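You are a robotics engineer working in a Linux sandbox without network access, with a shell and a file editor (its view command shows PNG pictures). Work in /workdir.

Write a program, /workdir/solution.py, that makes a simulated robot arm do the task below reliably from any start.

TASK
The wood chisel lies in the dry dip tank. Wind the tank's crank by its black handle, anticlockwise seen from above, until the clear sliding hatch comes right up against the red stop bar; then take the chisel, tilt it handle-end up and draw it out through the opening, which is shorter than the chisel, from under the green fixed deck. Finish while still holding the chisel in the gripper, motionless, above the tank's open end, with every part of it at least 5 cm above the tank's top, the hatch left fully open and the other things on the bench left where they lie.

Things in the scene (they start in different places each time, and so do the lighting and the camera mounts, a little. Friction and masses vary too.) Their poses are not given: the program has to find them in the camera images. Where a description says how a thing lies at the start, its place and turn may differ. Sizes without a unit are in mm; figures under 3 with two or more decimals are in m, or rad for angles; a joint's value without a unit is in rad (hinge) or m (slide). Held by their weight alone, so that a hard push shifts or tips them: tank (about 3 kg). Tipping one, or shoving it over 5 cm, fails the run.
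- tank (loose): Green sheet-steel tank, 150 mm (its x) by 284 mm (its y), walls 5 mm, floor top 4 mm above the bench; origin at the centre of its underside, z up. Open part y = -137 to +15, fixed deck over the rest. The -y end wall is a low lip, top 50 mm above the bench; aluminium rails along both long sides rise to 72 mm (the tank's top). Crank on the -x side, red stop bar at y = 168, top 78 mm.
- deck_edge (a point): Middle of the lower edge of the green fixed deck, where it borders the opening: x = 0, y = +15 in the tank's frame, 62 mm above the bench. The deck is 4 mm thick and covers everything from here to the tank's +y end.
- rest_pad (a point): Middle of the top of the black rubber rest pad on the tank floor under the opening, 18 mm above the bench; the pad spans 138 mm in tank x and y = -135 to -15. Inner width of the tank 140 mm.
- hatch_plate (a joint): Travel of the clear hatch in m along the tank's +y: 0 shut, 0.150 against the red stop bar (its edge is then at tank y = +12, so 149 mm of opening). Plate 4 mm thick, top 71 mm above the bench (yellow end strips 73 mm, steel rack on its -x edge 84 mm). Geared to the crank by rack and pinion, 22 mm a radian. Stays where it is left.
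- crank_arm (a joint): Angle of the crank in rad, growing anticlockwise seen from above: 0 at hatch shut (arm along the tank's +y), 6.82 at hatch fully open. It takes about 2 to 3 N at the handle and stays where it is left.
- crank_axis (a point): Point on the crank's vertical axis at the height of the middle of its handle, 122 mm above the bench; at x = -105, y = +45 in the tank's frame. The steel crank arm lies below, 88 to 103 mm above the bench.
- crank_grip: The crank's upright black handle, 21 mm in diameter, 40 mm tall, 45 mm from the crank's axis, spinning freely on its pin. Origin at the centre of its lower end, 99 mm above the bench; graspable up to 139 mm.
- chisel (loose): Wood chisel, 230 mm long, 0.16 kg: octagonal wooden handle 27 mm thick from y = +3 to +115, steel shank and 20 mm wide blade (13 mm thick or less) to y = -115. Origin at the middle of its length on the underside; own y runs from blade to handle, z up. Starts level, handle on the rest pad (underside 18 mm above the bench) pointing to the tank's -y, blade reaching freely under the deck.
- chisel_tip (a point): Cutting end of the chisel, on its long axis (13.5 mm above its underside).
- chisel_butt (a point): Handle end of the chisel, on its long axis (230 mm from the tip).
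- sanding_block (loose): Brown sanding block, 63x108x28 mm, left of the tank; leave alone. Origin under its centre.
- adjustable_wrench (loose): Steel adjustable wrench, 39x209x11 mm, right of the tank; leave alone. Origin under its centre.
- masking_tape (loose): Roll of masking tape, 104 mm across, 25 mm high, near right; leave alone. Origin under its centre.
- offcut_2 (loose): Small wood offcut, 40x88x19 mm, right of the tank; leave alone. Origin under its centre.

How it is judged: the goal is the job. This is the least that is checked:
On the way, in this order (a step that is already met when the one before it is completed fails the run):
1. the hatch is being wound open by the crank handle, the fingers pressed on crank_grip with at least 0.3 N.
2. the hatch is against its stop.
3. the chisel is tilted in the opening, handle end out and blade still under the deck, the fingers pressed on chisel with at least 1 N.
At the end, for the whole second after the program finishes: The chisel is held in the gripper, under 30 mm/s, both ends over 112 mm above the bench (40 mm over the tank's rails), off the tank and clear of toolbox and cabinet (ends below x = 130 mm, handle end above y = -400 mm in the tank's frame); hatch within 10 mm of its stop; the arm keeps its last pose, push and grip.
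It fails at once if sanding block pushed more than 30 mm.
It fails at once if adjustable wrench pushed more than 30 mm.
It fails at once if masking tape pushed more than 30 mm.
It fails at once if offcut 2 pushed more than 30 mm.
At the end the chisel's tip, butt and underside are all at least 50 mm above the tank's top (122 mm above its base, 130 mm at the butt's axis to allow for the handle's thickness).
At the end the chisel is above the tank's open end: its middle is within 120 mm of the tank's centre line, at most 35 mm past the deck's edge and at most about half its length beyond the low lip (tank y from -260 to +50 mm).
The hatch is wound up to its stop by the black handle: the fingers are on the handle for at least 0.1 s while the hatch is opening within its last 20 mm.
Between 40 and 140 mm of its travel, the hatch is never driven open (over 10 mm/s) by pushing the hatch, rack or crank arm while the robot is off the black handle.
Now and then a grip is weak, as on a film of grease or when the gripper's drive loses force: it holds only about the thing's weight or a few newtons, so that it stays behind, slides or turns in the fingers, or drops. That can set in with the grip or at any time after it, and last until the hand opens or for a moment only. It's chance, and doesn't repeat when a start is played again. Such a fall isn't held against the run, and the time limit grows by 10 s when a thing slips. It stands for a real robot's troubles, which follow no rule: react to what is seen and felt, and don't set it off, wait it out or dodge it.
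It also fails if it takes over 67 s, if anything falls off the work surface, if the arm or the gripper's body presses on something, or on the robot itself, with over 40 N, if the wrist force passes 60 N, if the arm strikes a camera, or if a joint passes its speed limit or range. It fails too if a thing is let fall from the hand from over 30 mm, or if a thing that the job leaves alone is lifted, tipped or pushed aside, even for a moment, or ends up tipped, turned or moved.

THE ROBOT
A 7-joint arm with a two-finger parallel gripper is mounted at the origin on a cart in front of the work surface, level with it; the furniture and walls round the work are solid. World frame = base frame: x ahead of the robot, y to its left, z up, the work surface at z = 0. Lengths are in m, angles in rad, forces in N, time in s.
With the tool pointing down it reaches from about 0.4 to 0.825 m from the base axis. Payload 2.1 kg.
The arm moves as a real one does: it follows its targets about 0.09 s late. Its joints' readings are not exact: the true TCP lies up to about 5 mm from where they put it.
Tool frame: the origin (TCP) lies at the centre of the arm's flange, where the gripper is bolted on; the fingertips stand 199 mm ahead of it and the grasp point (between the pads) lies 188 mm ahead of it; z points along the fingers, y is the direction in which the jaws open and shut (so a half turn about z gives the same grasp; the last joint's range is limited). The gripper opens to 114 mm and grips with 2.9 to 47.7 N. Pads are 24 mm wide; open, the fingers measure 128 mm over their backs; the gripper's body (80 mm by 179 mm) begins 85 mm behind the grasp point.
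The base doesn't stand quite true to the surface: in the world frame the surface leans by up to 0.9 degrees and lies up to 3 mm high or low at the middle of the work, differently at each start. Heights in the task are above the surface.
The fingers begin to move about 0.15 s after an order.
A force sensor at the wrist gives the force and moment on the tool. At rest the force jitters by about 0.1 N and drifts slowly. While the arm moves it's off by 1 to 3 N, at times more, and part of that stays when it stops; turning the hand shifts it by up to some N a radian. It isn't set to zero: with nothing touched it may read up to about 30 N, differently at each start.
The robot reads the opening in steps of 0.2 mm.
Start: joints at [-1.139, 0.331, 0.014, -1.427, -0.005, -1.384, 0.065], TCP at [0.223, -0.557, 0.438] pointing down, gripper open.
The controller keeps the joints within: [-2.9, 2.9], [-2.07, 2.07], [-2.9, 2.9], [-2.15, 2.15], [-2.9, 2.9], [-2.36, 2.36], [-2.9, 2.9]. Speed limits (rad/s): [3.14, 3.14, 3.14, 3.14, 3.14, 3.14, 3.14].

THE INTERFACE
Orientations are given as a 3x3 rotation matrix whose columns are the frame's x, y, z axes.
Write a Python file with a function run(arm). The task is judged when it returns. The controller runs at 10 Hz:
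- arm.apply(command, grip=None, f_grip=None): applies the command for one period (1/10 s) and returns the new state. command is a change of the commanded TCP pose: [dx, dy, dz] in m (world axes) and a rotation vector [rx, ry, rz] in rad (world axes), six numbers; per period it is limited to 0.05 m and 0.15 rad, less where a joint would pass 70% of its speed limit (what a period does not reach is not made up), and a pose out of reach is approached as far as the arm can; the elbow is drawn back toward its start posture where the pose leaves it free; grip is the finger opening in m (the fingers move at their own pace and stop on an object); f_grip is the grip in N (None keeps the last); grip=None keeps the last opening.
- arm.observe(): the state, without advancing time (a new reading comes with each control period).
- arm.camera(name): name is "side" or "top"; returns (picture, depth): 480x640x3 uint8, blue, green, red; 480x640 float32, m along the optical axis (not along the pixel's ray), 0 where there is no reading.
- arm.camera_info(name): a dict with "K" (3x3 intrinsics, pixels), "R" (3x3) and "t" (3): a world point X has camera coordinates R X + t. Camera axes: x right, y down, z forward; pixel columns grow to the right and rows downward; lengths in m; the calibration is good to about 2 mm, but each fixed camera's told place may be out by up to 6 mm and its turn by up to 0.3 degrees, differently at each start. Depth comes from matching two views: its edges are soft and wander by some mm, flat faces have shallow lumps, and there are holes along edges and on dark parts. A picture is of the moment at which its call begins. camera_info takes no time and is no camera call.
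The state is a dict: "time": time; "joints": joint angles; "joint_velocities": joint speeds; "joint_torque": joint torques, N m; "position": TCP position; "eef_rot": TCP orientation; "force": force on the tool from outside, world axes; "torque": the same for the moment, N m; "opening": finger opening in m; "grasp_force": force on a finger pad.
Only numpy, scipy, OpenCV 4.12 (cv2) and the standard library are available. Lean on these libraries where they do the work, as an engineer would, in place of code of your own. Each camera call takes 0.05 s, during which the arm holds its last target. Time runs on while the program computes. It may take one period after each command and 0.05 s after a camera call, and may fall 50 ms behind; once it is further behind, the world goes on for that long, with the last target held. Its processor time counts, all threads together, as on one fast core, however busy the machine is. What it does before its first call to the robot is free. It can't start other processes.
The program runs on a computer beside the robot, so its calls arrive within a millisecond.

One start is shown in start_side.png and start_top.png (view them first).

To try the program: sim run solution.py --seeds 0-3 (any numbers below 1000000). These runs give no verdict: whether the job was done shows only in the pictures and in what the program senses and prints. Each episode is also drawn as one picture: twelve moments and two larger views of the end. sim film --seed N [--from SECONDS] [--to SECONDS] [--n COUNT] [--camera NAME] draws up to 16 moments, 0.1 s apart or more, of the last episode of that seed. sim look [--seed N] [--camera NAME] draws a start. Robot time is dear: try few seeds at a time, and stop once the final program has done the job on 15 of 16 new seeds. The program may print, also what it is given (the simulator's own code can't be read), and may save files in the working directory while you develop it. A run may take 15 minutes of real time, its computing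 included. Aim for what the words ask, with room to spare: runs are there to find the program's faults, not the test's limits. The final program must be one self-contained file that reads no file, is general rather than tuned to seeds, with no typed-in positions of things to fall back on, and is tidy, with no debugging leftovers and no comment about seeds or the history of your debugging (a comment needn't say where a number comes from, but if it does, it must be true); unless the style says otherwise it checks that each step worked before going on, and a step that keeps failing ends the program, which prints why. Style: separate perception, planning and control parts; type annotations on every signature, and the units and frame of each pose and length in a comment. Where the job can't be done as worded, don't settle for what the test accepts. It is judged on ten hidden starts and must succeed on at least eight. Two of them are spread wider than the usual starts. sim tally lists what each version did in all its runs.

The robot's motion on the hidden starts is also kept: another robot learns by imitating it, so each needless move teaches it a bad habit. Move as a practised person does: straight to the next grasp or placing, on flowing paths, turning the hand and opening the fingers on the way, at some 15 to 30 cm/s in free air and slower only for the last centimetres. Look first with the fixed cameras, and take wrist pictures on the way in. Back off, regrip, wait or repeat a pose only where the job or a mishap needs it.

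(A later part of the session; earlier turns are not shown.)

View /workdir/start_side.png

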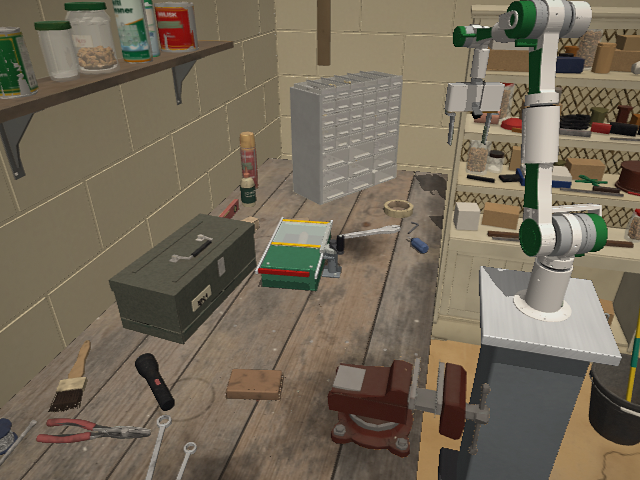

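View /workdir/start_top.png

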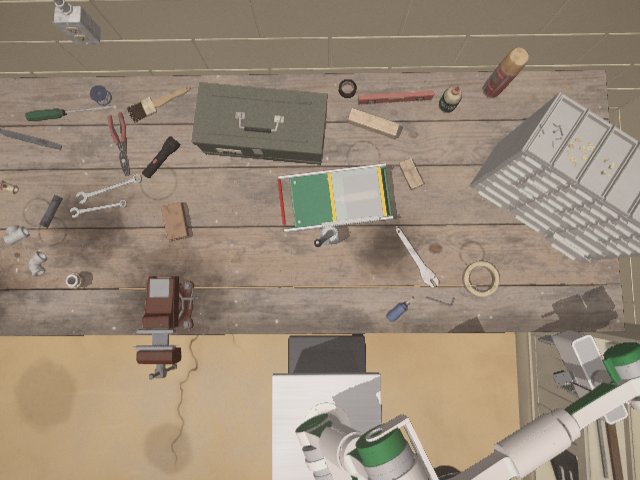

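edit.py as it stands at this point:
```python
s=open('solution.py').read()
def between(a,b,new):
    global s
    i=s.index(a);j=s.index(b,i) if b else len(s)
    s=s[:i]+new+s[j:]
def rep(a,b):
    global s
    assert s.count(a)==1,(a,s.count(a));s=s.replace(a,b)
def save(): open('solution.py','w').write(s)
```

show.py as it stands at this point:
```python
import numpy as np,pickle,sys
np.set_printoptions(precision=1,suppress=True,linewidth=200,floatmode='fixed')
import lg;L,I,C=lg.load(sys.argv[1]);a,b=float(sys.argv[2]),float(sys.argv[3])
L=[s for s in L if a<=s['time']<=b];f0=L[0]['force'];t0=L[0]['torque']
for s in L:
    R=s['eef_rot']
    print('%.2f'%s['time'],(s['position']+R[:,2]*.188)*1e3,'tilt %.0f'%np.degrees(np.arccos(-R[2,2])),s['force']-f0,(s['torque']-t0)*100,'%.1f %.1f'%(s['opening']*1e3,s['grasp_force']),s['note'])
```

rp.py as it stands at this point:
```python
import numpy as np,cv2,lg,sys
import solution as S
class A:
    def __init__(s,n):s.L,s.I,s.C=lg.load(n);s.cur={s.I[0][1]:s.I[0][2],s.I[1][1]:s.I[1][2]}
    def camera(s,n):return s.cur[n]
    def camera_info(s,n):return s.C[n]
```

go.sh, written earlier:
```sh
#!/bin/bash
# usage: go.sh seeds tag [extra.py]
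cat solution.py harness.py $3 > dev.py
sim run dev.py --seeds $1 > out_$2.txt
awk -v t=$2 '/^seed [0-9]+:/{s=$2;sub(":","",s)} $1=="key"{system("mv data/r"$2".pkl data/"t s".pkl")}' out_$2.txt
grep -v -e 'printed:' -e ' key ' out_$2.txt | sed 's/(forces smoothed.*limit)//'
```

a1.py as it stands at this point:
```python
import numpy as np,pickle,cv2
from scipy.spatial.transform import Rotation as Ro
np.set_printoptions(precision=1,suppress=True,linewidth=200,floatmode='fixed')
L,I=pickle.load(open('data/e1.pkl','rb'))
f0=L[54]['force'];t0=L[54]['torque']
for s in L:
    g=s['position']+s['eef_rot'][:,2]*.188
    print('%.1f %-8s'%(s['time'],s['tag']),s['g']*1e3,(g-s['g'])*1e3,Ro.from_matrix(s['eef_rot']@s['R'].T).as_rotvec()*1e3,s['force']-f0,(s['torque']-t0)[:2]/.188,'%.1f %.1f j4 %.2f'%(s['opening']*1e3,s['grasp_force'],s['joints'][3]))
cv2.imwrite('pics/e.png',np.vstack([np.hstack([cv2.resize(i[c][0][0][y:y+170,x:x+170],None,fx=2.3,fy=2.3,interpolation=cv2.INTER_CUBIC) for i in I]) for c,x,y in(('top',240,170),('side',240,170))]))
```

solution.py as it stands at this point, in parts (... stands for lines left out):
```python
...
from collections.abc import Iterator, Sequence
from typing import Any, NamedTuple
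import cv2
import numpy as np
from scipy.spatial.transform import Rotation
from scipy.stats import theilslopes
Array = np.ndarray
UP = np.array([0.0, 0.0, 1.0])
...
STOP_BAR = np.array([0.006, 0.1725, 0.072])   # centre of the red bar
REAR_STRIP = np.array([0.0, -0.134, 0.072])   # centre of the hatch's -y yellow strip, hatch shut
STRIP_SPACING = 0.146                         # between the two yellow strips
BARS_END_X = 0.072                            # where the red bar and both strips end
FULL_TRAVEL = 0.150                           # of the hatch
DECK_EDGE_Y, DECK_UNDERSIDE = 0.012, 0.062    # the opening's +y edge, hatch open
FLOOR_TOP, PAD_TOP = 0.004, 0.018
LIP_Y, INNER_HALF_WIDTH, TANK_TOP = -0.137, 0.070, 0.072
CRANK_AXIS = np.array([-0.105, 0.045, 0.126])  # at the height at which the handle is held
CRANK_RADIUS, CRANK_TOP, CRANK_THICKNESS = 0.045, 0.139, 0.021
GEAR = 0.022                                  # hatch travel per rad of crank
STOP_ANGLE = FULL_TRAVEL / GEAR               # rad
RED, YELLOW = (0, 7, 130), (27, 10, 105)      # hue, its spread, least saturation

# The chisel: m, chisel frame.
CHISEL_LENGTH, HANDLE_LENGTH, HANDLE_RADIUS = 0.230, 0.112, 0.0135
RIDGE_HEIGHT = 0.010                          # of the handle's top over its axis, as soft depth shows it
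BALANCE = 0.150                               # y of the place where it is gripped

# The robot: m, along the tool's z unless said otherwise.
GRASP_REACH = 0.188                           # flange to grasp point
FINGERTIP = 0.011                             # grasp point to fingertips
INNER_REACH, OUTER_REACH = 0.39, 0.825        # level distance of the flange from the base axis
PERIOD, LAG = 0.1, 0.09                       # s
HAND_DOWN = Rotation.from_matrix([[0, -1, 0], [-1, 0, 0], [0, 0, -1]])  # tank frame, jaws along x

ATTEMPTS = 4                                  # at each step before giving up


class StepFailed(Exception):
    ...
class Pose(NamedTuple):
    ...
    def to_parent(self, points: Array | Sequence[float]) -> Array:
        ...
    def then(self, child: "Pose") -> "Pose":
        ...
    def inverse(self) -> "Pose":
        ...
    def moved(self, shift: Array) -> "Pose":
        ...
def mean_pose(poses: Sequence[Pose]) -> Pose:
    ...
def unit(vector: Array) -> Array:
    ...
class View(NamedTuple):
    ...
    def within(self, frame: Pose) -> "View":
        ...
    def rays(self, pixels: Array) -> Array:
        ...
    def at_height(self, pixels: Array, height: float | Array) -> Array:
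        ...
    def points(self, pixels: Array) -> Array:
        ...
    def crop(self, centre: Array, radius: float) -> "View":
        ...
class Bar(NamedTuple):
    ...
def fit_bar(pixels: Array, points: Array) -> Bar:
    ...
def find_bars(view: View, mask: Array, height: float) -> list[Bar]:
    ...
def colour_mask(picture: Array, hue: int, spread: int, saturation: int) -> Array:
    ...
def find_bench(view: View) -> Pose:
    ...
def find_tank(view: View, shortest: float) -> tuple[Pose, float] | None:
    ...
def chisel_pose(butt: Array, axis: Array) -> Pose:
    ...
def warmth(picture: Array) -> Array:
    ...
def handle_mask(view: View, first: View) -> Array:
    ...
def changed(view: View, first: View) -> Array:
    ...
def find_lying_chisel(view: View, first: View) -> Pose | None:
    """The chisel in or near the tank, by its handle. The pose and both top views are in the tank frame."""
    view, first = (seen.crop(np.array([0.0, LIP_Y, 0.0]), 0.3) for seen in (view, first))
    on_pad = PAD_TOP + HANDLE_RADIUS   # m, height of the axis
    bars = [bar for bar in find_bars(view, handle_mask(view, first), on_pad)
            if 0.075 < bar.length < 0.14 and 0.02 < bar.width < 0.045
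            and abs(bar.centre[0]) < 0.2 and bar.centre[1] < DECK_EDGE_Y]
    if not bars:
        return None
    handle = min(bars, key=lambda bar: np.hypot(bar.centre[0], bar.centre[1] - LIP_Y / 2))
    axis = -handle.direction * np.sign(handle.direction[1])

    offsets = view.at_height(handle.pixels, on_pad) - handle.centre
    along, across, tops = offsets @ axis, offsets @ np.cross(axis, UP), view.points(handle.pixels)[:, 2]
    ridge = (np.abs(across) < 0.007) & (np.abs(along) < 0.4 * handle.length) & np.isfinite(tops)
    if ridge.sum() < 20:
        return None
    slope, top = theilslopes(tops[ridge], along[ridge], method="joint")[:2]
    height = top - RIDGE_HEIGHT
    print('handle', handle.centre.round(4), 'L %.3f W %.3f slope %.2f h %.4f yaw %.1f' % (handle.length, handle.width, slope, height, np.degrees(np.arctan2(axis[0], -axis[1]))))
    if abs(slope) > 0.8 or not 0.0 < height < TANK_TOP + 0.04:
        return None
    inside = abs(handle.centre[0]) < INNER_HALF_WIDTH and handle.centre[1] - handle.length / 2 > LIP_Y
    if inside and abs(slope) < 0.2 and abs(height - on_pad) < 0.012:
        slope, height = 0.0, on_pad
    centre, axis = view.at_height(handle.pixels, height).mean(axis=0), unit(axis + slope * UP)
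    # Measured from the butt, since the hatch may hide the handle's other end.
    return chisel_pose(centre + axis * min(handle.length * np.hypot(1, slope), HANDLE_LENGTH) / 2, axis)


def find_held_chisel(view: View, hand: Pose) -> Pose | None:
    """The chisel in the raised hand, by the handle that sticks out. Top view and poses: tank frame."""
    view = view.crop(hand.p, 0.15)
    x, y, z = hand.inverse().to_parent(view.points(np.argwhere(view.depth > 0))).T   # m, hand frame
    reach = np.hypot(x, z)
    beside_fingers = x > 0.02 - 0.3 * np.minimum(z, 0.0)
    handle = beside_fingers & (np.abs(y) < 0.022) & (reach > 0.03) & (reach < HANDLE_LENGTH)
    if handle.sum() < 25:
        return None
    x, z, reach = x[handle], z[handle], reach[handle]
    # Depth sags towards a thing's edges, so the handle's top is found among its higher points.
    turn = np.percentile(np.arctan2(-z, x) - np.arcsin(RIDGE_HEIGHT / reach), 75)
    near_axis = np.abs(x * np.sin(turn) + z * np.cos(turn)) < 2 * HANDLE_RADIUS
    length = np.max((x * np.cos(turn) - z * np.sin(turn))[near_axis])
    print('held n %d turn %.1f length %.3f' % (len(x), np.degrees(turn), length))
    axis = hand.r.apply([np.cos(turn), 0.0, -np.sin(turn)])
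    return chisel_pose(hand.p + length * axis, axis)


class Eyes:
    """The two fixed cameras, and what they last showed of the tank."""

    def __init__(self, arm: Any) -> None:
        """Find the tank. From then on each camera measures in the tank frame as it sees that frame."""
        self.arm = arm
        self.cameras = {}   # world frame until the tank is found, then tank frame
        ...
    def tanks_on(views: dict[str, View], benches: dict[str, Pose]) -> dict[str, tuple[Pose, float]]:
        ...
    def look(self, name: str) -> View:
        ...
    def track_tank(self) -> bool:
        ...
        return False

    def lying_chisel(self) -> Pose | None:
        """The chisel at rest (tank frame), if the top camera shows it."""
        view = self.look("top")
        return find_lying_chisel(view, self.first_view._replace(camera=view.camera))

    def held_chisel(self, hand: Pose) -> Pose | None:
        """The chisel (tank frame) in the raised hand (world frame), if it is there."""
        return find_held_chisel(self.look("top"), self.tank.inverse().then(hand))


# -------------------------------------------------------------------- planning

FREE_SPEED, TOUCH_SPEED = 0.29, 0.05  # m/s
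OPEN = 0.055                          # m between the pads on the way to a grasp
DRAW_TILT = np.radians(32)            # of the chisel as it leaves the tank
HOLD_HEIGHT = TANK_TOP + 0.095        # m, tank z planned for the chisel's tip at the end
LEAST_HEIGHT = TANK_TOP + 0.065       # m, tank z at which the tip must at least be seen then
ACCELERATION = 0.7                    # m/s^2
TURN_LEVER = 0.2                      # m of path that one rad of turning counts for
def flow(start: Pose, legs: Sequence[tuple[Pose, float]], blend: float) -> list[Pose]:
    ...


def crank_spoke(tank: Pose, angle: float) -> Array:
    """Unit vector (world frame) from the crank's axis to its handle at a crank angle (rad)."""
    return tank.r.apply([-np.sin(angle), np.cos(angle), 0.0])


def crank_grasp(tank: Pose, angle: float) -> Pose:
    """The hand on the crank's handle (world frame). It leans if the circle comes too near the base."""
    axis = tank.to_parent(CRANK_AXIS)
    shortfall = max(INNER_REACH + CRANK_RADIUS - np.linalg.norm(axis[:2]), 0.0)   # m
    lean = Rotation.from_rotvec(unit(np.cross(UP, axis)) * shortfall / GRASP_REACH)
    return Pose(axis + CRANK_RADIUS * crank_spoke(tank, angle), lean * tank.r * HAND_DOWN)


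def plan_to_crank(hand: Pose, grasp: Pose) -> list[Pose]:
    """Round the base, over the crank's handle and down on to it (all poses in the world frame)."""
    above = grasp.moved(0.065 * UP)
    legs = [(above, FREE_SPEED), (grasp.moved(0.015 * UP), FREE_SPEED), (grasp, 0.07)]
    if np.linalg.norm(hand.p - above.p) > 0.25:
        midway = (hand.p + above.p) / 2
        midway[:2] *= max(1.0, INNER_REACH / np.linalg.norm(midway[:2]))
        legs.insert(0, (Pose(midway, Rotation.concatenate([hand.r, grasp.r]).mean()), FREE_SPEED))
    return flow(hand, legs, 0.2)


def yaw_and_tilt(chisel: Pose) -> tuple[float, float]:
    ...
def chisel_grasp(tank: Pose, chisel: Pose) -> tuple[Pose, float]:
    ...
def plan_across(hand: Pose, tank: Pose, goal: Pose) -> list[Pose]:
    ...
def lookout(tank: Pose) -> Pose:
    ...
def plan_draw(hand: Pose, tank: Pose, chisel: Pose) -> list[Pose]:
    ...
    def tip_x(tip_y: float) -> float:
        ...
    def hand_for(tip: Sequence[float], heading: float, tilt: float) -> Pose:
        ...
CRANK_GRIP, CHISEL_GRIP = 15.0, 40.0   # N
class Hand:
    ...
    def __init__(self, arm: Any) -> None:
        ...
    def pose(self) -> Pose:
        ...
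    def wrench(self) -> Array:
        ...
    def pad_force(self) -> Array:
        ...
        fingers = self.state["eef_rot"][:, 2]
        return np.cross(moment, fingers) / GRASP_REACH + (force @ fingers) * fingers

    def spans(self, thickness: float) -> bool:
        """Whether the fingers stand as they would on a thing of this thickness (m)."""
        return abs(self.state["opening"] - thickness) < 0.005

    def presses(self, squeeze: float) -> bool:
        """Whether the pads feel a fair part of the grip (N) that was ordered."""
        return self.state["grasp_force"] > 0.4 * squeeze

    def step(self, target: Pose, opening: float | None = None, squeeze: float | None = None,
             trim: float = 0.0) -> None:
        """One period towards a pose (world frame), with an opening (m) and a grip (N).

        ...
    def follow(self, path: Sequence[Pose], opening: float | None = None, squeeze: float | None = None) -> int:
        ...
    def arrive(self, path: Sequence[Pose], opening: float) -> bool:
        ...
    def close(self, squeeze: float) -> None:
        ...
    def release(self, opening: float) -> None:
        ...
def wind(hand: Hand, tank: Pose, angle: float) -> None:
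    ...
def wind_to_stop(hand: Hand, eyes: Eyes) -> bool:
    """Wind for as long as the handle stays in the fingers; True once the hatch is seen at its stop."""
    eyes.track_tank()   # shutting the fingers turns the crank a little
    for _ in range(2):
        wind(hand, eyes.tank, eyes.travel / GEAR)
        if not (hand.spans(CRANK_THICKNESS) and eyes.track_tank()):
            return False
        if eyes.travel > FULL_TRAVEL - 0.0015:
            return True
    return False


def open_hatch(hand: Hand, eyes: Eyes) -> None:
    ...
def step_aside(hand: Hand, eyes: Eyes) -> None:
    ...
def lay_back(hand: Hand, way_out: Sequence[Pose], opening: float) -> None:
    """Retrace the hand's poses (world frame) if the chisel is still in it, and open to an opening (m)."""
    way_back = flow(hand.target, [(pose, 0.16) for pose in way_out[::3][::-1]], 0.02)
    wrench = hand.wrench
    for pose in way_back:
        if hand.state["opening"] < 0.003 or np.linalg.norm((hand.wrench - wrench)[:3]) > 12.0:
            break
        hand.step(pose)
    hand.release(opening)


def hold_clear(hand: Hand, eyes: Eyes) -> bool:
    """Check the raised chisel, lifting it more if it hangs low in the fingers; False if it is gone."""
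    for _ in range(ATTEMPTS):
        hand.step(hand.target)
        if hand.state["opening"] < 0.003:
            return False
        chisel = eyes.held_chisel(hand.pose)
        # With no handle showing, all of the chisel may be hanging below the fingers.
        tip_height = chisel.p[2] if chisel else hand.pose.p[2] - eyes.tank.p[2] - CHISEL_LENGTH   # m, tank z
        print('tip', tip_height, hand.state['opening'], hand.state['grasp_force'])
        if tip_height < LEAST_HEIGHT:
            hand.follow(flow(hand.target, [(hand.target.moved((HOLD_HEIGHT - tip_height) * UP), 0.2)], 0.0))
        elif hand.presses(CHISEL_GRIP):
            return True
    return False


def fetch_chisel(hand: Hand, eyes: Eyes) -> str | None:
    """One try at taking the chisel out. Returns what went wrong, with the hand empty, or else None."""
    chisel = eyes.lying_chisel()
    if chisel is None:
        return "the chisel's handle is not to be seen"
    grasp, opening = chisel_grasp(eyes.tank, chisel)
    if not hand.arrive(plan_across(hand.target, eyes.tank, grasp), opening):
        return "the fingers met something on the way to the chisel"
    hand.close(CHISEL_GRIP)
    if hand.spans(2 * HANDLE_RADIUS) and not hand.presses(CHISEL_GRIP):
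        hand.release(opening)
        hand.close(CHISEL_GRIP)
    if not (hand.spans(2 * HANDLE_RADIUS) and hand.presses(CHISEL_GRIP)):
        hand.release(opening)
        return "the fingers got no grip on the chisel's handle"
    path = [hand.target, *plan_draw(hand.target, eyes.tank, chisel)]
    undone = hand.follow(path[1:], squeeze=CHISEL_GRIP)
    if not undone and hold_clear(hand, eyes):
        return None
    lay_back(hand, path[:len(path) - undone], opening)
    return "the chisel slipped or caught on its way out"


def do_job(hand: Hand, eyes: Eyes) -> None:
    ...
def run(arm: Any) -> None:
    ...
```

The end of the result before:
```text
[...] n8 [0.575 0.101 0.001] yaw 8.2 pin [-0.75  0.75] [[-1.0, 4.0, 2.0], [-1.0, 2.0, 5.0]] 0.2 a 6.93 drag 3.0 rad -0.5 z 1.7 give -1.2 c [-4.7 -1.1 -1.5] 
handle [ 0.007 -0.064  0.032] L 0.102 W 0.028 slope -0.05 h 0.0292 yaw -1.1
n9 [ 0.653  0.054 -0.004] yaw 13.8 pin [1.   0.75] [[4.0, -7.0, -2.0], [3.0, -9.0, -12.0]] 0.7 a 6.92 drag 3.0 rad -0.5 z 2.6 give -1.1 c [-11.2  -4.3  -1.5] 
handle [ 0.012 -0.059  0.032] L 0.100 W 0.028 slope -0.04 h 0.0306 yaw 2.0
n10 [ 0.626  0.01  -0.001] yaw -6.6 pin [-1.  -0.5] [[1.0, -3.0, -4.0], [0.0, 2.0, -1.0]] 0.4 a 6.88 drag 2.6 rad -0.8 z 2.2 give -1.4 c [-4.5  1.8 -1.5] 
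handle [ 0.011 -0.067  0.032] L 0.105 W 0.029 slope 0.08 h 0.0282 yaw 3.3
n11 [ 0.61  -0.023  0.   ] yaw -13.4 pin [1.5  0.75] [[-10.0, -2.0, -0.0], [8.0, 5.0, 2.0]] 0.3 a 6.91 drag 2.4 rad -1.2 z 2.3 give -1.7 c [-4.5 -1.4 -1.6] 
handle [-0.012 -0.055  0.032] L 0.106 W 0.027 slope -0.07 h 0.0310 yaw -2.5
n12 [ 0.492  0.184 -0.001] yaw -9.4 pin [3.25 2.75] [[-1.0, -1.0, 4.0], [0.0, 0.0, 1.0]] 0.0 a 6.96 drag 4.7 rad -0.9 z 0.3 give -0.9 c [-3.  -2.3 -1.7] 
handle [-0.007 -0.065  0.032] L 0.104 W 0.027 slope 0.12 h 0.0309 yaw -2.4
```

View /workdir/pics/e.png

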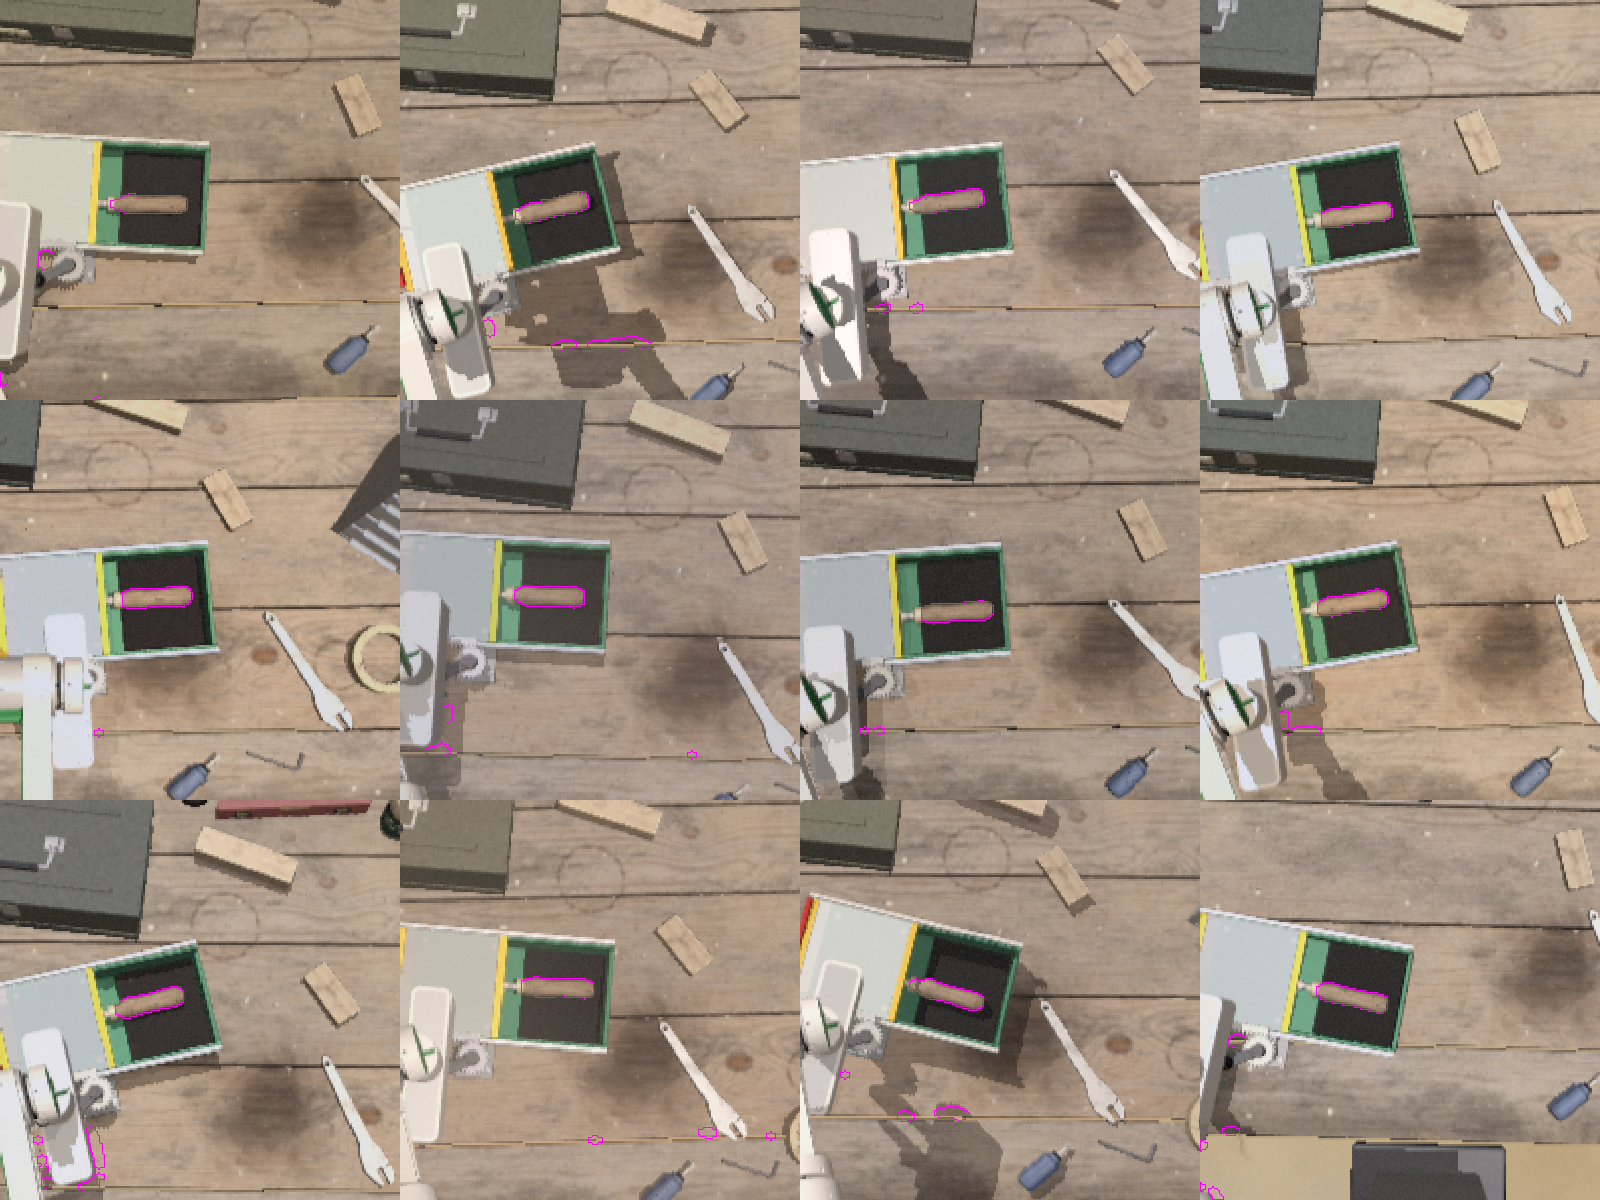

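```bash
cd /workdir; cat > a6.py <<'E'
import numpy as np,lg
from scipy.optimize import least_squares
D=[s for n in range(1,13) for s in lg.load(f'n{n}')[0] if s['eef_rot'][2,2]<-.9995]
r=np.array([np.hypot(*s['position'][:2]) for s in D]);z=np.array([s['position'][2] for s in D]);j=np.array([s['joints'][3] for s in D])
f=lambda p,z,j:np.sqrt(p[0]+p[1]*np.cos(j+p[3])-(z-p[2])**2)
o=least_squares(lambda p:f(p,z,j)-r,[.4,.38,.2,0]);print(o.x,o.fun.std(),[f(o.x,.313,a) for a in(-2.1,-2.13,-2.15)],j.min())
J=np.array([s['joints'] for n in range(1,13) for s in lg.load(f'n{n}')[0]]);print(J.min(0).round(2),J.max(0).round(2))
E
python3 a6.py
cat > e4.py <<'E'
from edit import *
between("def crank_grasp(","def plan_to_crank(",'''def crank_grasp(tank: Pose, angle: float) -> Pose:
    """The hand on the crank's handle at a crank angle (rad); both poses are in the world frame.

    The jaws lie as they will for the chisel, unless the circle comes too near the robot's base:
    then they lie across the arm, so that the hand can lean outwards about them.
    """
    axis = tank.to_parent(CRANK_AXIS)
    shortfall = INNER_REACH + CRANK_RADIUS - np.linalg.norm(axis[:2])   # m
    turn = tank.r
    if shortfall > 0:
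        turn = Rotation.from_euler("ZX", [np.arctan2(axis[1], axis[0]) + np.pi / 2, shortfall / GRASP_REACH])
    return Pose(axis + CRANK_RADIUS * crank_spoke(tank, angle), turn * HAND_DOWN)


''')
rep("""    eyes.track_tank()   # shutting the fingers turns the crank a little
""","""    if eyes.track_tank():   # shutting the fingers turns the crank a little
        # Along the jaws the handle is now exactly at the hand, which shows how far off the cameras are.
        jaws = hand.pose.r.apply([0.0, 1.0, 0.0])
        offset = (hand.pose.p - crank_grasp(eyes.tank, eyes.travel / GEAR).p) @ jaws   # m
        eyes.tank = eyes.tank.moved(offset * jaws)
""")
rep("""    return chisel_pose(centre + axis * min(handle.length * np.hypot(1, slope), HANDLE_LENGTH) / 2, axis)""","""    return chisel_pose(centre + axis * min(handle.length * np.hypot(1, slope), HANDLE_LENGTH) / 2, axis)""")
rep("RIDGE_HEIGHT = 0.010 ","RIDGE_HEIGHT = 0.009 ")
save()
E
python3 e4.py
cat > fault.py <<'E'

import os as _os
_MODE=open('/workdir/mode.txt').read().split()
if _MODE[0]=='near': INNER_REACH=float(_MODE[1])
def _fault(s,g,f):
    m=s.mem;kind=_MODE[0];m['fake']=None
    if kind=='near' or not s.L: return g,f
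    want=15. if kind=='crank' else 40.
    if 'n' not in m and f==want and s.L[-1]['grasp_force']>.9*want: m['n']=0;m['st']=s.L[-1]
    if 'n' in m:
        m['n']+=1;a,b=int(_MODE[1]),int(_MODE[2])
        if g>0: m['n']=999
        if a<=m['n']<a+b:
            if kind=='weak': return g,2.9
            m['fake']=m['st']
            if kind=='grease': return g,2.9
            return (.034 if kind=='crank' else .031),f
    return g,f
_ap=_Arm.apply
def _ap2(s,*a,**k):
    r=_ap(s,*a,**k);fk=s.mem.get('fake')
    return dict(r,grasp_force=fk['grasp_force'],opening=fk['opening']) if fk else r
_Arm.apply=_ap2
E
t(){ echo "== $2"; echo "$2" > mode.txt; ./go.sh $1 f fault.py; }
t 6 "crank 12 7"; t 10 "drop 1 9"; t 13 "drop 12 8"; t 14 "drop 22 6"; t 4 "near 0.49"
```

```text
[ 0.48433774  0.41629533  0.09226304 -0.15586838] 0.007443717859994174 [np.float64(0.41498299498428204), np.float64(0.4033110674299895), np.float64(0.39551028119381265)] -2.101856000994689
[-1.14 -0.2  -0.28 -2.13 -0.5  -1.56  0.06] [ 0.72  0.65  0.58 -1.32  0.45 -0.6   2.54]
== crank 12 7
seed 6: ran (17.45 s)
  peaks : {'wrist_N': 6.98, 'joint_speed': 0.26}
    track top [ 1.3  0.2 -0. ] -0.03 0.0151
    The crank was missed or lost short of the stop.
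    track side [-2.9 -0.2 -0. ] -0.44 0.0919
    track top [3.3 0.5 0. ] 0.32 0.0905
    track top [-1.4 -0.2 -0. ] -0.09 0.1505
    handle [ 0.0023 -0.0598  0.0315] L 0.099 W 0.028 slope -0.07 h 0.0302 yaw 3.0
    held n 128 turn 2.1 length 0.073
    tip 0.1595514695162027 0.026418 39.958715570537606
    Done: the hatch is open and the chisel is held above the tank.
    end t 16.1
seed 6 drawn, picture: /workdir/pics/film_24_6.png
1 run
== drop 1 9
seed 10: ran (20.4 s)
  peaks : {'wrist_N': 6.72, 'joint_speed': 0.27}
    track top [0.3 0.1 0. ] -0.0 0.0101
    track top [0.8 0.3 0. ] -0.06 0.1504
    handle [ 0.0106 -0.0674  0.0315] L 0.105 W 0.029 slope 0.08 h 0.0292 yaw 3.5
    Mishap: the chisel slipped or caught on its way out.
    track top [-0.4  0.1  0. ] 0.18 0.1503
    handle [ 0.0097 -0.0696  0.0315] L 0.108 W 0.028 slope 0.07 h 0.0301 yaw 2.5
    held n 92 turn -0.4 length 0.073
    tip 0.16558996077864502 0.026196 39.9983292556135
    Done: the hatch is open and the chisel is held above the tank.
    end t 19.1
seed 10 drawn, picture: /workdir/pics/film_25_10.png
1 run
== drop 12 8
seed 13: ran (21.2 s)
  peaks : {'wrist_N': 6.87, 'joint_speed': 0.25}
    track top [-3.2  0.2  0. ] 0.01 0.013
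    track top [-2.6  0.2 -0. ] -0.05 0.1504
    handle [ 0.0098 -0.0626  0.0315] L 0.105 W 0.031 slope -0.12 h 0.0280 yaw 0.6
    Mishap: the chisel slipped or caught on its way out.
    track top [ 6.3  0.3 -0. ] 0.91 0.1505
    handle [-0.0188 -0.0813  0.0315] L 0.108 W 0.030 slope 0.04 h 0.0307 yaw -8.2
    held n 125 turn 3.2 length 0.077
    tip 0.1600322254310383 0.026418 39.999448897688126
    Done: the hatch is open and the chisel is held above the tank.
    end t 19.9
seed 13 drawn, picture: /workdir/pics/film_26_13.png
1 run
== drop 22 6
seed 14: ran (14.9 s)
  peaks : {'wrist_N': 7.22, 'joint_speed': 0.28}
    track top [-0.6 -0.1 -0. ] 0.08 0.0019
    track top [-0.1  0.7 -0. ] -0.01 0.1504
    handle [-0.0104 -0.0586  0.0315] L 0.103 W 0.028 slope -0.01 h 0.0310 yaw -1.6
    held n 34 turn -74.0 length 0.103
    tip 0.33303317354531664 0.026196 40.000742869842725
    Done: the hatch is open and the chisel is held above the tank.
    end t 13.6
seed 14 drawn, picture: /workdir/pics/film_27_14.png
1 run
== near 0.49
seed 4: ran (14.75 s)
  peaks : {'wrist_N': 7.72, 'joint_speed': 0.35}
    track top [0.5 0.1 0. ] -0.06 0.0219
    track side [ 0.9  0.7 -0. ] 0.24 0.1494
    handle [-0.0118 -0.0643  0.0315] L 0.102 W 0.028 slope 0.06 h 0.0287 yaw -1.9
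    held n 115 turn -1.2 length 0.071
    tip 0.16397739985232196 0.026418 40.000340080296155
    Done: the hatch is open and the chisel is held above the tank.
    end t 13.4
seed 4 drawn, picture: /workdir/pics/film_28_4.png
1 run
```

```bash
cd /workdir; python3 show.py f14 10.6 14; sim film --seed 14 --from 12.6 --to 14.1 --n 12 --camera side; cat > a6.py <<'E'
import numpy as np,lg
for n in range(1,13):
    L=lg.load(f'n{n}')[0];s=min(L,key=lambda s:s['joints'][3]);print(n,s['time'],np.hypot(*s['position'][:2]).round(3),s['position'][2].round(3),s['joints'].round(2))
E
python3 a6.py
```

View /workdir/pics/film_27_14.png

```text
10.65 [572.0  28.1  35.5] tilt 1 [0.0 0.0 0.0] [0.0 0.0 0.0] 55.1 0.0 
10.75 [571.7  28.1  32.9] tilt 1 [ 0.0  0.0 -0.4] [ 0.2 -1.5 -0.6] 55.1 0.0 
10.85 [571.9  28.1  32.6] tilt 1 [ 0.0  0.0 -0.2] [ 1.1 -0.4 -0.6] 52.2 0.0 
10.95 [571.8  28.1  32.4] tilt 1 [-0.1  0.2 -0.1] [ 0.0  0.0 -1.5] 40.4 0.0 
11.05 [571.0  28.2  32.2] tilt 0 [-2.1  1.0  2.0] [11.6 44.4 -0.7] 27.1 0.9 
11.15 [571.0  28.2  32.2] tilt 0 [-2.2 -0.0  3.1] [ 2.3 45.0 -5.1] 26.2 40.0 
11.25 [571.0  28.1  32.2] tilt 1 [-1.3  0.6  0.8] [25.4 28.6 -3.2] 26.2 40.0 
11.35 [571.5  27.2  32.8] tilt 2 [ 0.6 -0.9 -2.1] [ 1.1 -2.7 -2.0] 26.2 40.0 
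11.45 [570.5  27.8  36.7] tilt 4 [-0.3 -0.6 -1.9] [ 6.9  0.1 -2.6] 26.2 40.0 
11.55 [571.5  30.5  42.3] tilt 8 [-0.1 -0.5 -2.3] [18.6 -9.1 -2.5] 26.2 40.0 
11.65 [571.6  33.4  48.3] tilt 11 [ 0.6  0.4 -1.8] [19.4 -5.2 -3.2] 26.2 40.0 
11.75 [570.9  31.2  53.7] tilt 14 [ 0.0 -0.1 -1.7] [35.0 -6.5 -2.6] 26.2 40.0 
11.85 [569.2  21.2  59.8] tilt 17 [ 0.5  0.1 -2.6] [29.9 -6.1 -3.1] 26.2 40.0 
11.95 [567.4  10.0  66.4] tilt 20 [ 0.2  0.2 -2.0] [34.1 -6.7 -2.5] 26.2 40.0 
12.05 [565.8   0.5  73.8] tilt 23 [-0.1 -0.4 -1.8] [34.2 -8.2 -2.7] 26.2 40.0 
12.15 [564.9  -4.1  81.1] tilt 26 [-0.3 -0.2 -1.9] [44.7 -9.8 -2.6] 26.2 40.0 
12.25 [563.9  -7.8  88.7] tilt 29 [-0.2  0.8 -2.3] [ 51.6 -12.5  -1.1] 26.2 40.0 
12.35 [562.5 -14.3  97.2] tilt 31 [-0.0  1.1 -1.2] [ 53.9 -10.9  -3.8] 26.2 40.0 
12.45 [560.9 -26.0 105.5] tilt 32 [-0.2  0.0 -2.5] [55.1 -8.1 -6.5] 26.2 40.0 
12.55 [560.3 -38.8 116.1] tilt 32 [ 0.9 -0.4 -2.9] [ 54.0 -10.7  -3.0] 26.2 40.0 
12.65 [557.2 -53.2 125.5] tilt 32 [-0.2 -0.8 -1.4] [ 53.7 -12.2  -4.2] 26.2 40.0 
12.75 [554.0 -66.1 136.0] tilt 32 [ 0.5 -0.5 -2.0] [46.6 -9.1 -4.2] 26.2 40.0 
12.85 [550.2 -72.1 147.2] tilt 32 [ 0.1 -0.3 -2.1] [54.8 -4.5 -8.7] 26.2 40.0 
12.95 [549.9 -74.4 163.9] tilt 32 [-0.4 -0.6 -1.2] [ 53.4 -13.2  -2.9] 26.2 40.0 
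13.05 [550.1 -74.8 183.1] tilt 32 [-0.5  0.0 -2.9] [ 52.9 -13.1  -2.7] 26.2 40.0 
13.15 [549.8 -75.2 202.5] tilt 32 [ 0.2  0.4 -1.5] [ 51.6 -12.8  -2.7] 26.2 40.0 
13.25 [549.8 -75.1 220.9] tilt 32 [ 0.4  0.2 -1.6] [ 51.7 -13.2  -2.4] 26.2 40.0 
13.35 [549.9 -75.0 235.8] tilt 32 [ 0.0 -0.5 -1.8] [ 47.5 -13.3  -1.6] 26.2 40.0 
13.45 [550.4 -74.6 245.0] tilt 32 [ 0.0 -1.5  1.1] [24.9 -7.8 -2.5] 28.6 0.0 
13.55 [550.8 -73.9 247.9] tilt 32 [-0.1 -0.4  0.1] [28.8 -8.4 -3.3] 30.6 0.0 
picture: /workdir/pics/part_0_14.png
1 2.3 0.386 0.4 [-0.38 -0.14  0.32 -2.03  0.04 -1.25  1.44]
2 4.85 0.437 0.312 [ 0.15  0.08  0.15 -2.04 -0.   -1.02  1.67]
3 4.75 0.41 0.31 [ 0.22  0.02  0.17 -2.1  -0.01 -1.    1.88]
4 4.55 0.438 0.315 [ 0.03  0.08  0.14 -2.03 -0.01 -1.04  1.61]
5 3.0 0.445 0.314 [-0.24  0.09  0.22 -2.02 -0.01 -1.04  1.51]
6 11.05 0.443 0.196 [ 0.48  0.27 -0.05 -2.13  0.44 -0.6   1.92]
7 2.3 0.389 0.398 [-0.37 -0.14  0.34 -2.03  0.06 -1.23  1.36]
8 2.3 0.387 0.396 [-0.35 -0.14  0.35 -2.04  0.04 -1.24  1.34]
9 2.1 0.437 0.398 [-0.44 -0.02  0.25 -1.92  0.   -1.24  1.1 ]
10 2.1 0.431 0.399 [-0.43 -0.03  0.26 -1.93  0.01 -1.24  1.35]
11 4.65 0.469 0.313 [ 0.06  0.14  0.13 -1.96 -0.03 -1.03  2.  ]
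12 2.6 0.366 0.393 [-0.22 -0.2   0.42 -2.09  0.08 -1.22  1.75]
```

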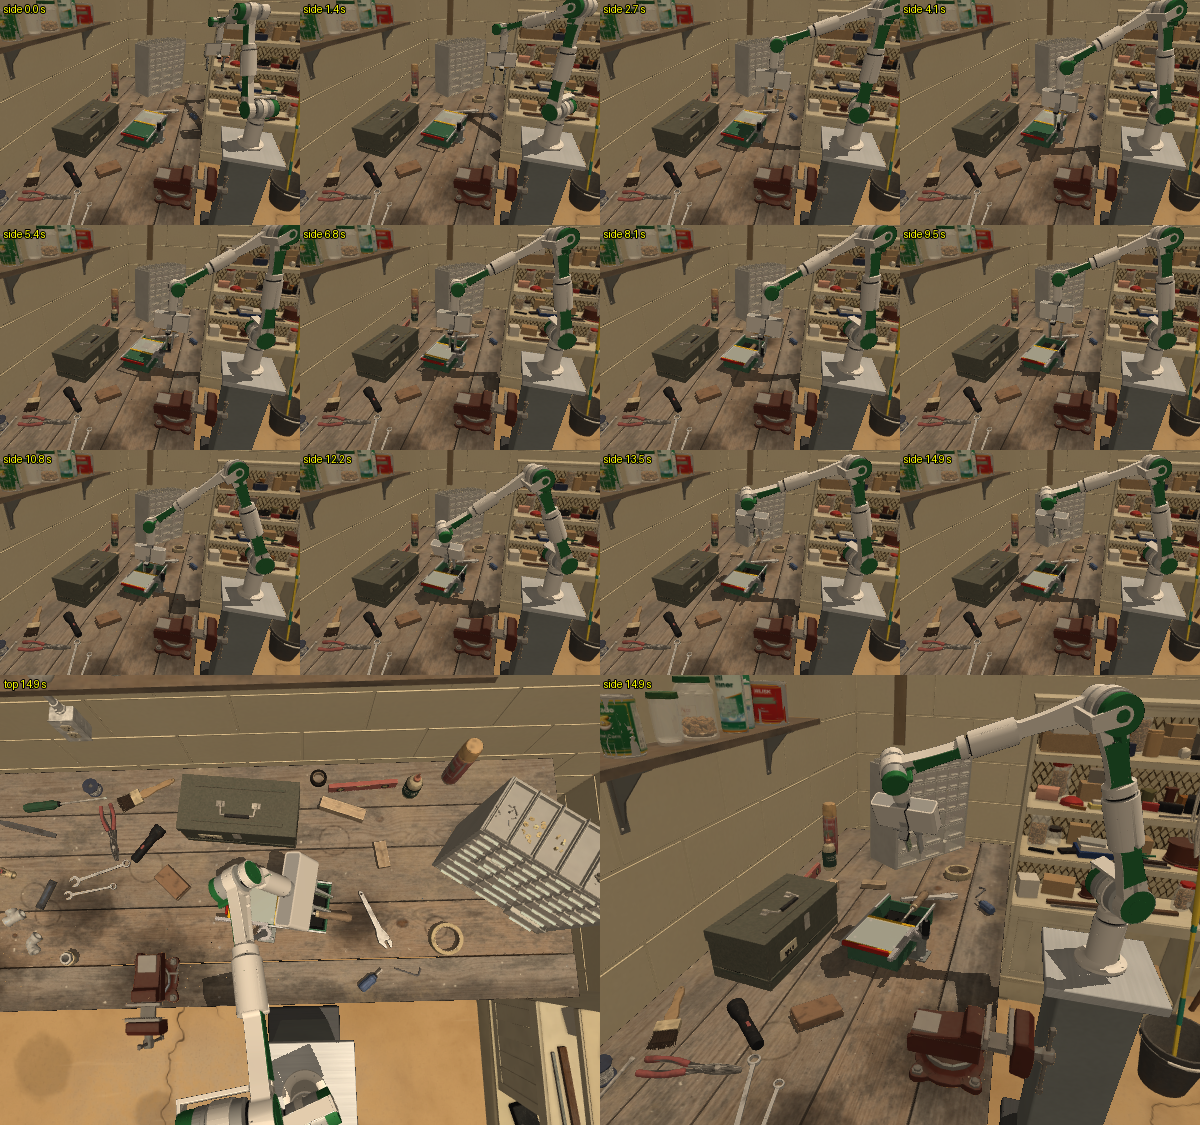

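```bash
cd /workdir; cat > e5.py <<'E'
from edit import *
rep("INNER_REACH, OUTER_REACH = 0.39,","INNER_REACH, OUTER_REACH = 0.41,")
rep("BALANCE = 0.150 ","BALANCE = 0.155 ")
between("def hold_clear(","def fetch_chisel(",'''def hold_clear(hand: Hand, eyes: Eyes) -> bool:
    """Check that the raised chisel is firmly held and high enough, lifting it more if it hangs low.

    A chisel that has shifted in the fingers is watched until two looks agree.
    """
    expected = np.array([-BALANCE, 0.0, 0.0])   # m, the tip in the hand frame
    for look in range(2 * ATTEMPTS):
        for _ in range(3 if look else 1):
            hand.step(hand.target)
        if not hand.grips(CHISEL_GRIP):
            return False
        tip = eyes.held_tip(hand.pose)
        height = eyes.tank.inverse().then(hand.pose).to_parent(tip)[2]   # m, tank frame
        print('tip', tip.round(3), height, hand.state['opening'], hand.state['grasp_force'])
        if height < LEAST_HEIGHT:
            hand.follow(flow(hand.target, [(hand.target.moved((HOLD_HEIGHT - height) * UP), 0.2)], 0.0))
        elif (np.abs(tip - expected) < (0.016, 0.03, 0.035)).all():
            return True
        expected = tip
    return False


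''')
rep('''    def presses(self, squeeze: float) -> bool:
        """Whether the pads feel a fair part of the grip (N) that was ordered."""
        return self.state["grasp_force"] > 0.4 * squeeze''','''    def grips(self, squeeze: float) -> bool:
        """Whether the pads press on something with a fair part of the grip (N) that was ordered."""
        return not self.spans(0.0) and self.state["grasp_force"] > 0.4 * squeeze''')
import edit;edit.s=edit.s.replace('.presses(','.grips(').replace('hand.state["opening"] < 0.003 or','hand.spans(0.0) or')
between("def find_held_chisel(","class Eyes:",'''def find_held_tip(view: View, hand: Pose) -> Array:
    """The held chisel's tip (m, hand frame), judged from the part of its handle that sticks out.

    The top view and the hand are in the tank frame. With no handle showing, the worst is assumed:
    that the whole chisel hangs below the fingers.
    """
    view = view.crop(hand.p, 0.15)
    x, y, z = hand.inverse().to_parent(view.points(np.argwhere(view.depth > 0))).T   # m, hand frame
    reach = np.hypot(x, z)
    beside_fingers = x > 0.02 - 0.3 * np.minimum(z, 0.0)
    handle = beside_fingers & (np.abs(y) < 0.022) & (reach > 0.03) & (reach < HANDLE_LENGTH)
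    if handle.sum() < 25:
        return hand.r.inv().apply(-CHISEL_LENGTH * UP)
    x, z, reach = x[handle], z[handle], reach[handle]
    # Depth sags towards a thing's edges, so the handle's top is found among its higher points.
    turn = np.percentile(np.arctan2(-z, x) - np.arcsin(RIDGE_HEIGHT / reach), 75)
    near_axis = np.abs(x * np.sin(turn) + z * np.cos(turn)) < 2 * HANDLE_RADIUS
    length = np.max((x * np.cos(turn) - z * np.sin(turn))[near_axis], initial=0.0)
    print('held n %d turn %.1f length %.3f' % (len(x), np.degrees(turn), length))
    return (length - CHISEL_LENGTH) * np.array([np.cos(turn), 0.0, -np.sin(turn)])


''')
between("    def held_chisel(","# -------------------------------------------------------------------- planning",'''    def held_tip(self, hand: Pose) -> Array:
        """The tip (m, hand frame) of the chisel in the raised hand (world frame)."""
        return find_held_tip(self.look("top"), self.tank.inverse().then(hand))


''')
save()
E
python3 e5.py
cat > a7.py <<'E'
from rp import *
a=A(sys.argv[1]);e=S.Eyes(a);out=[]
for k,c,im in [i for i in a.I if i[1]=='top'][:8]:
    a.cur['top']=im;v=e.look('top').crop(S.TANK_TOP*S.UP-[0,.04,0],.25)
    p=cv2.resize(v.picture,(480,480),interpolation=0)
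    for col in(S.RED,S.YELLOW):
        m=S.colour_mask(v.picture,*col);cv2.drawContours(p,cv2.findContours(cv2.resize(m,(480,480),interpolation=0),0,1)[0],-1,(255,0,0))
        print(k,[(b.centre[:2].round(4).tolist(),round(float(b.length),4),round(float(b.width),4)) for b in S.find_bars(v,m,.072)])
    out.append(p)
while len(out)%4:out.append(out[0]*0)
cv2.imwrite('pics/e.png',np.vstack([np.hstack(out[i:i+4]) for i in range(0,len(out),4)]))
E
python3 a7.py f13
t(){ echo "== $2"; echo "$2" > mode.txt; ./go.sh $1 f fault.py; }
t 14 "drop 20 4"; t 15 "drop 17 4"; t 16 "grease 2 60"
```

View /workdir/pics/e.png

```text
0 [([0.0032, 0.1725], 0.1314, 0.0087)]
0 [([0.0016, 0.0279], 0.1443, 0.0086), ([-0.0001, -0.1191], 0.1502, 0.0087)]
39 [([0.0031, 0.1727], 0.128, 0.0082)]
39 [([-0.0005, 0.0253], 0.1412, 0.0081), ([-0.0025, -0.1208], 0.1458, 0.011)]
76 [([-0.0016, 0.1729], 0.1269, 0.0075)]
76 [([0.0033, 0.1634], 0.1268, 0.0098), ([-0.0041, 0.0168], 0.1495, 0.0085)]
79 [([0.0001, 0.1733], 0.1327, 0.0081)]
79 [([0.0011, 0.0172], 0.15, 0.0093), ([0.0037, 0.1636], 0.1289, 0.0107)]
148 [([0.0064, 0.1733], 0.1188, 0.008)]
148 [([0.0011, 0.0172], 0.15, 0.0093), ([0.0083, 0.1637], 0.1189, 0.0108)]
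148 [([0.0064, 0.1733], 0.1209, 0.0081)]
148 [([0.0011, 0.0172], 0.15, 0.0093), ([0.0071, 0.1637], 0.1215, 0.0108)]
195 [([-0.0245, 0.1728], 0.0827, 0.0081)]
195 [([-0.0143, 0.0167], 0.1247, 0.0081), ([-0.024, 0.1634], 0.0927, 0.0101)]
== drop 20 4
seed 14: ran (21.5 s)
  peaks : {'wrist_N': 7.38, 'joint_speed': 0.3}
    track top [-0.9 -0.2 -0. ] 0.11 0.002
    track top [0.2 0.7 0. ] -0.04 0.1504
    handle [-0.0104 -0.0585  0.0315] L 0.103 W 0.028 slope -0.01 h 0.0310 yaw -1.6
    Mishap: the chisel slipped or caught on its way out.
    track top [-0.3  0.1  0. ] 0.28 0.1503
    handle [-0.021  -0.1694  0.0315] L 0.116 W 0.032 slope 0.02 h 0.0559 yaw -1.5
    held n 90 turn -1.1 length 0.070
    tip [-0.16  -0.    -0.003] 0.16681906019348056 0.026418 40.000540768378414
    Done: the hatch is open and the chisel is held above the tank.
    end t 20.1
seed 14 drawn, picture: /workdir/pics/film_29_14.png
1 run
== drop 17 4
seed 15: ran (24.2 s)
  peaks : {'wrist_N': 6.62, 'joint_speed': 0.36}
    track top [-0.6  0.2  0. ] 0.04 0.0055
    track top [-1.   0.2 -0. ] -0.48 0.1508
    handle [ 0.0119 -0.0614  0.0315] L 0.103 W 0.027 slope 0.04 h 0.0315 yaw -0.2
    Mishap: the chisel slipped or caught on its way out.
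    track top [-3.9 -0.4 -0. ] 1.03 0.1501
    handle [-0.0204 -0.226   0.0315] L 0.092 W 0.025 slope -0.18 h 0.0228 yaw -35.2
    held n 146 turn -0.9 length 0.072
    tip [-0.158 -0.    -0.003] 0.17065097240779867 0.026418 39.986320847820025
    Done: the hatch is open and the chisel is held above the tank.
    end t 22.9
seed 15 drawn, picture: /workdir/pics/film_30_15.png
1 run
== grease 2 60
seed 16: ran (14.1 s)
  peaks : {'wrist_N': 6.68, 'joint_speed': 0.27}
    track top [-0.4  0.1 -0. ] -0.09 0.0239
    track top [3.5 1.1 0. ] -0.34 0.1501
    handle [-0.0027 -0.0665  0.0315] L 0.104 W 0.028 slope -0.04 h 0.0335 yaw 3.2
    held n 96 turn -2.8 length 0.067
    tip [-0.163 -0.    -0.008] 0.17087845836095011 0.026418 39.925630318466574
    Done: the hatch is open and the chisel is held above the tank.
    end t 12.8
seed 16 drawn, picture: /workdir/pics/film_31_16.png
1 run
```

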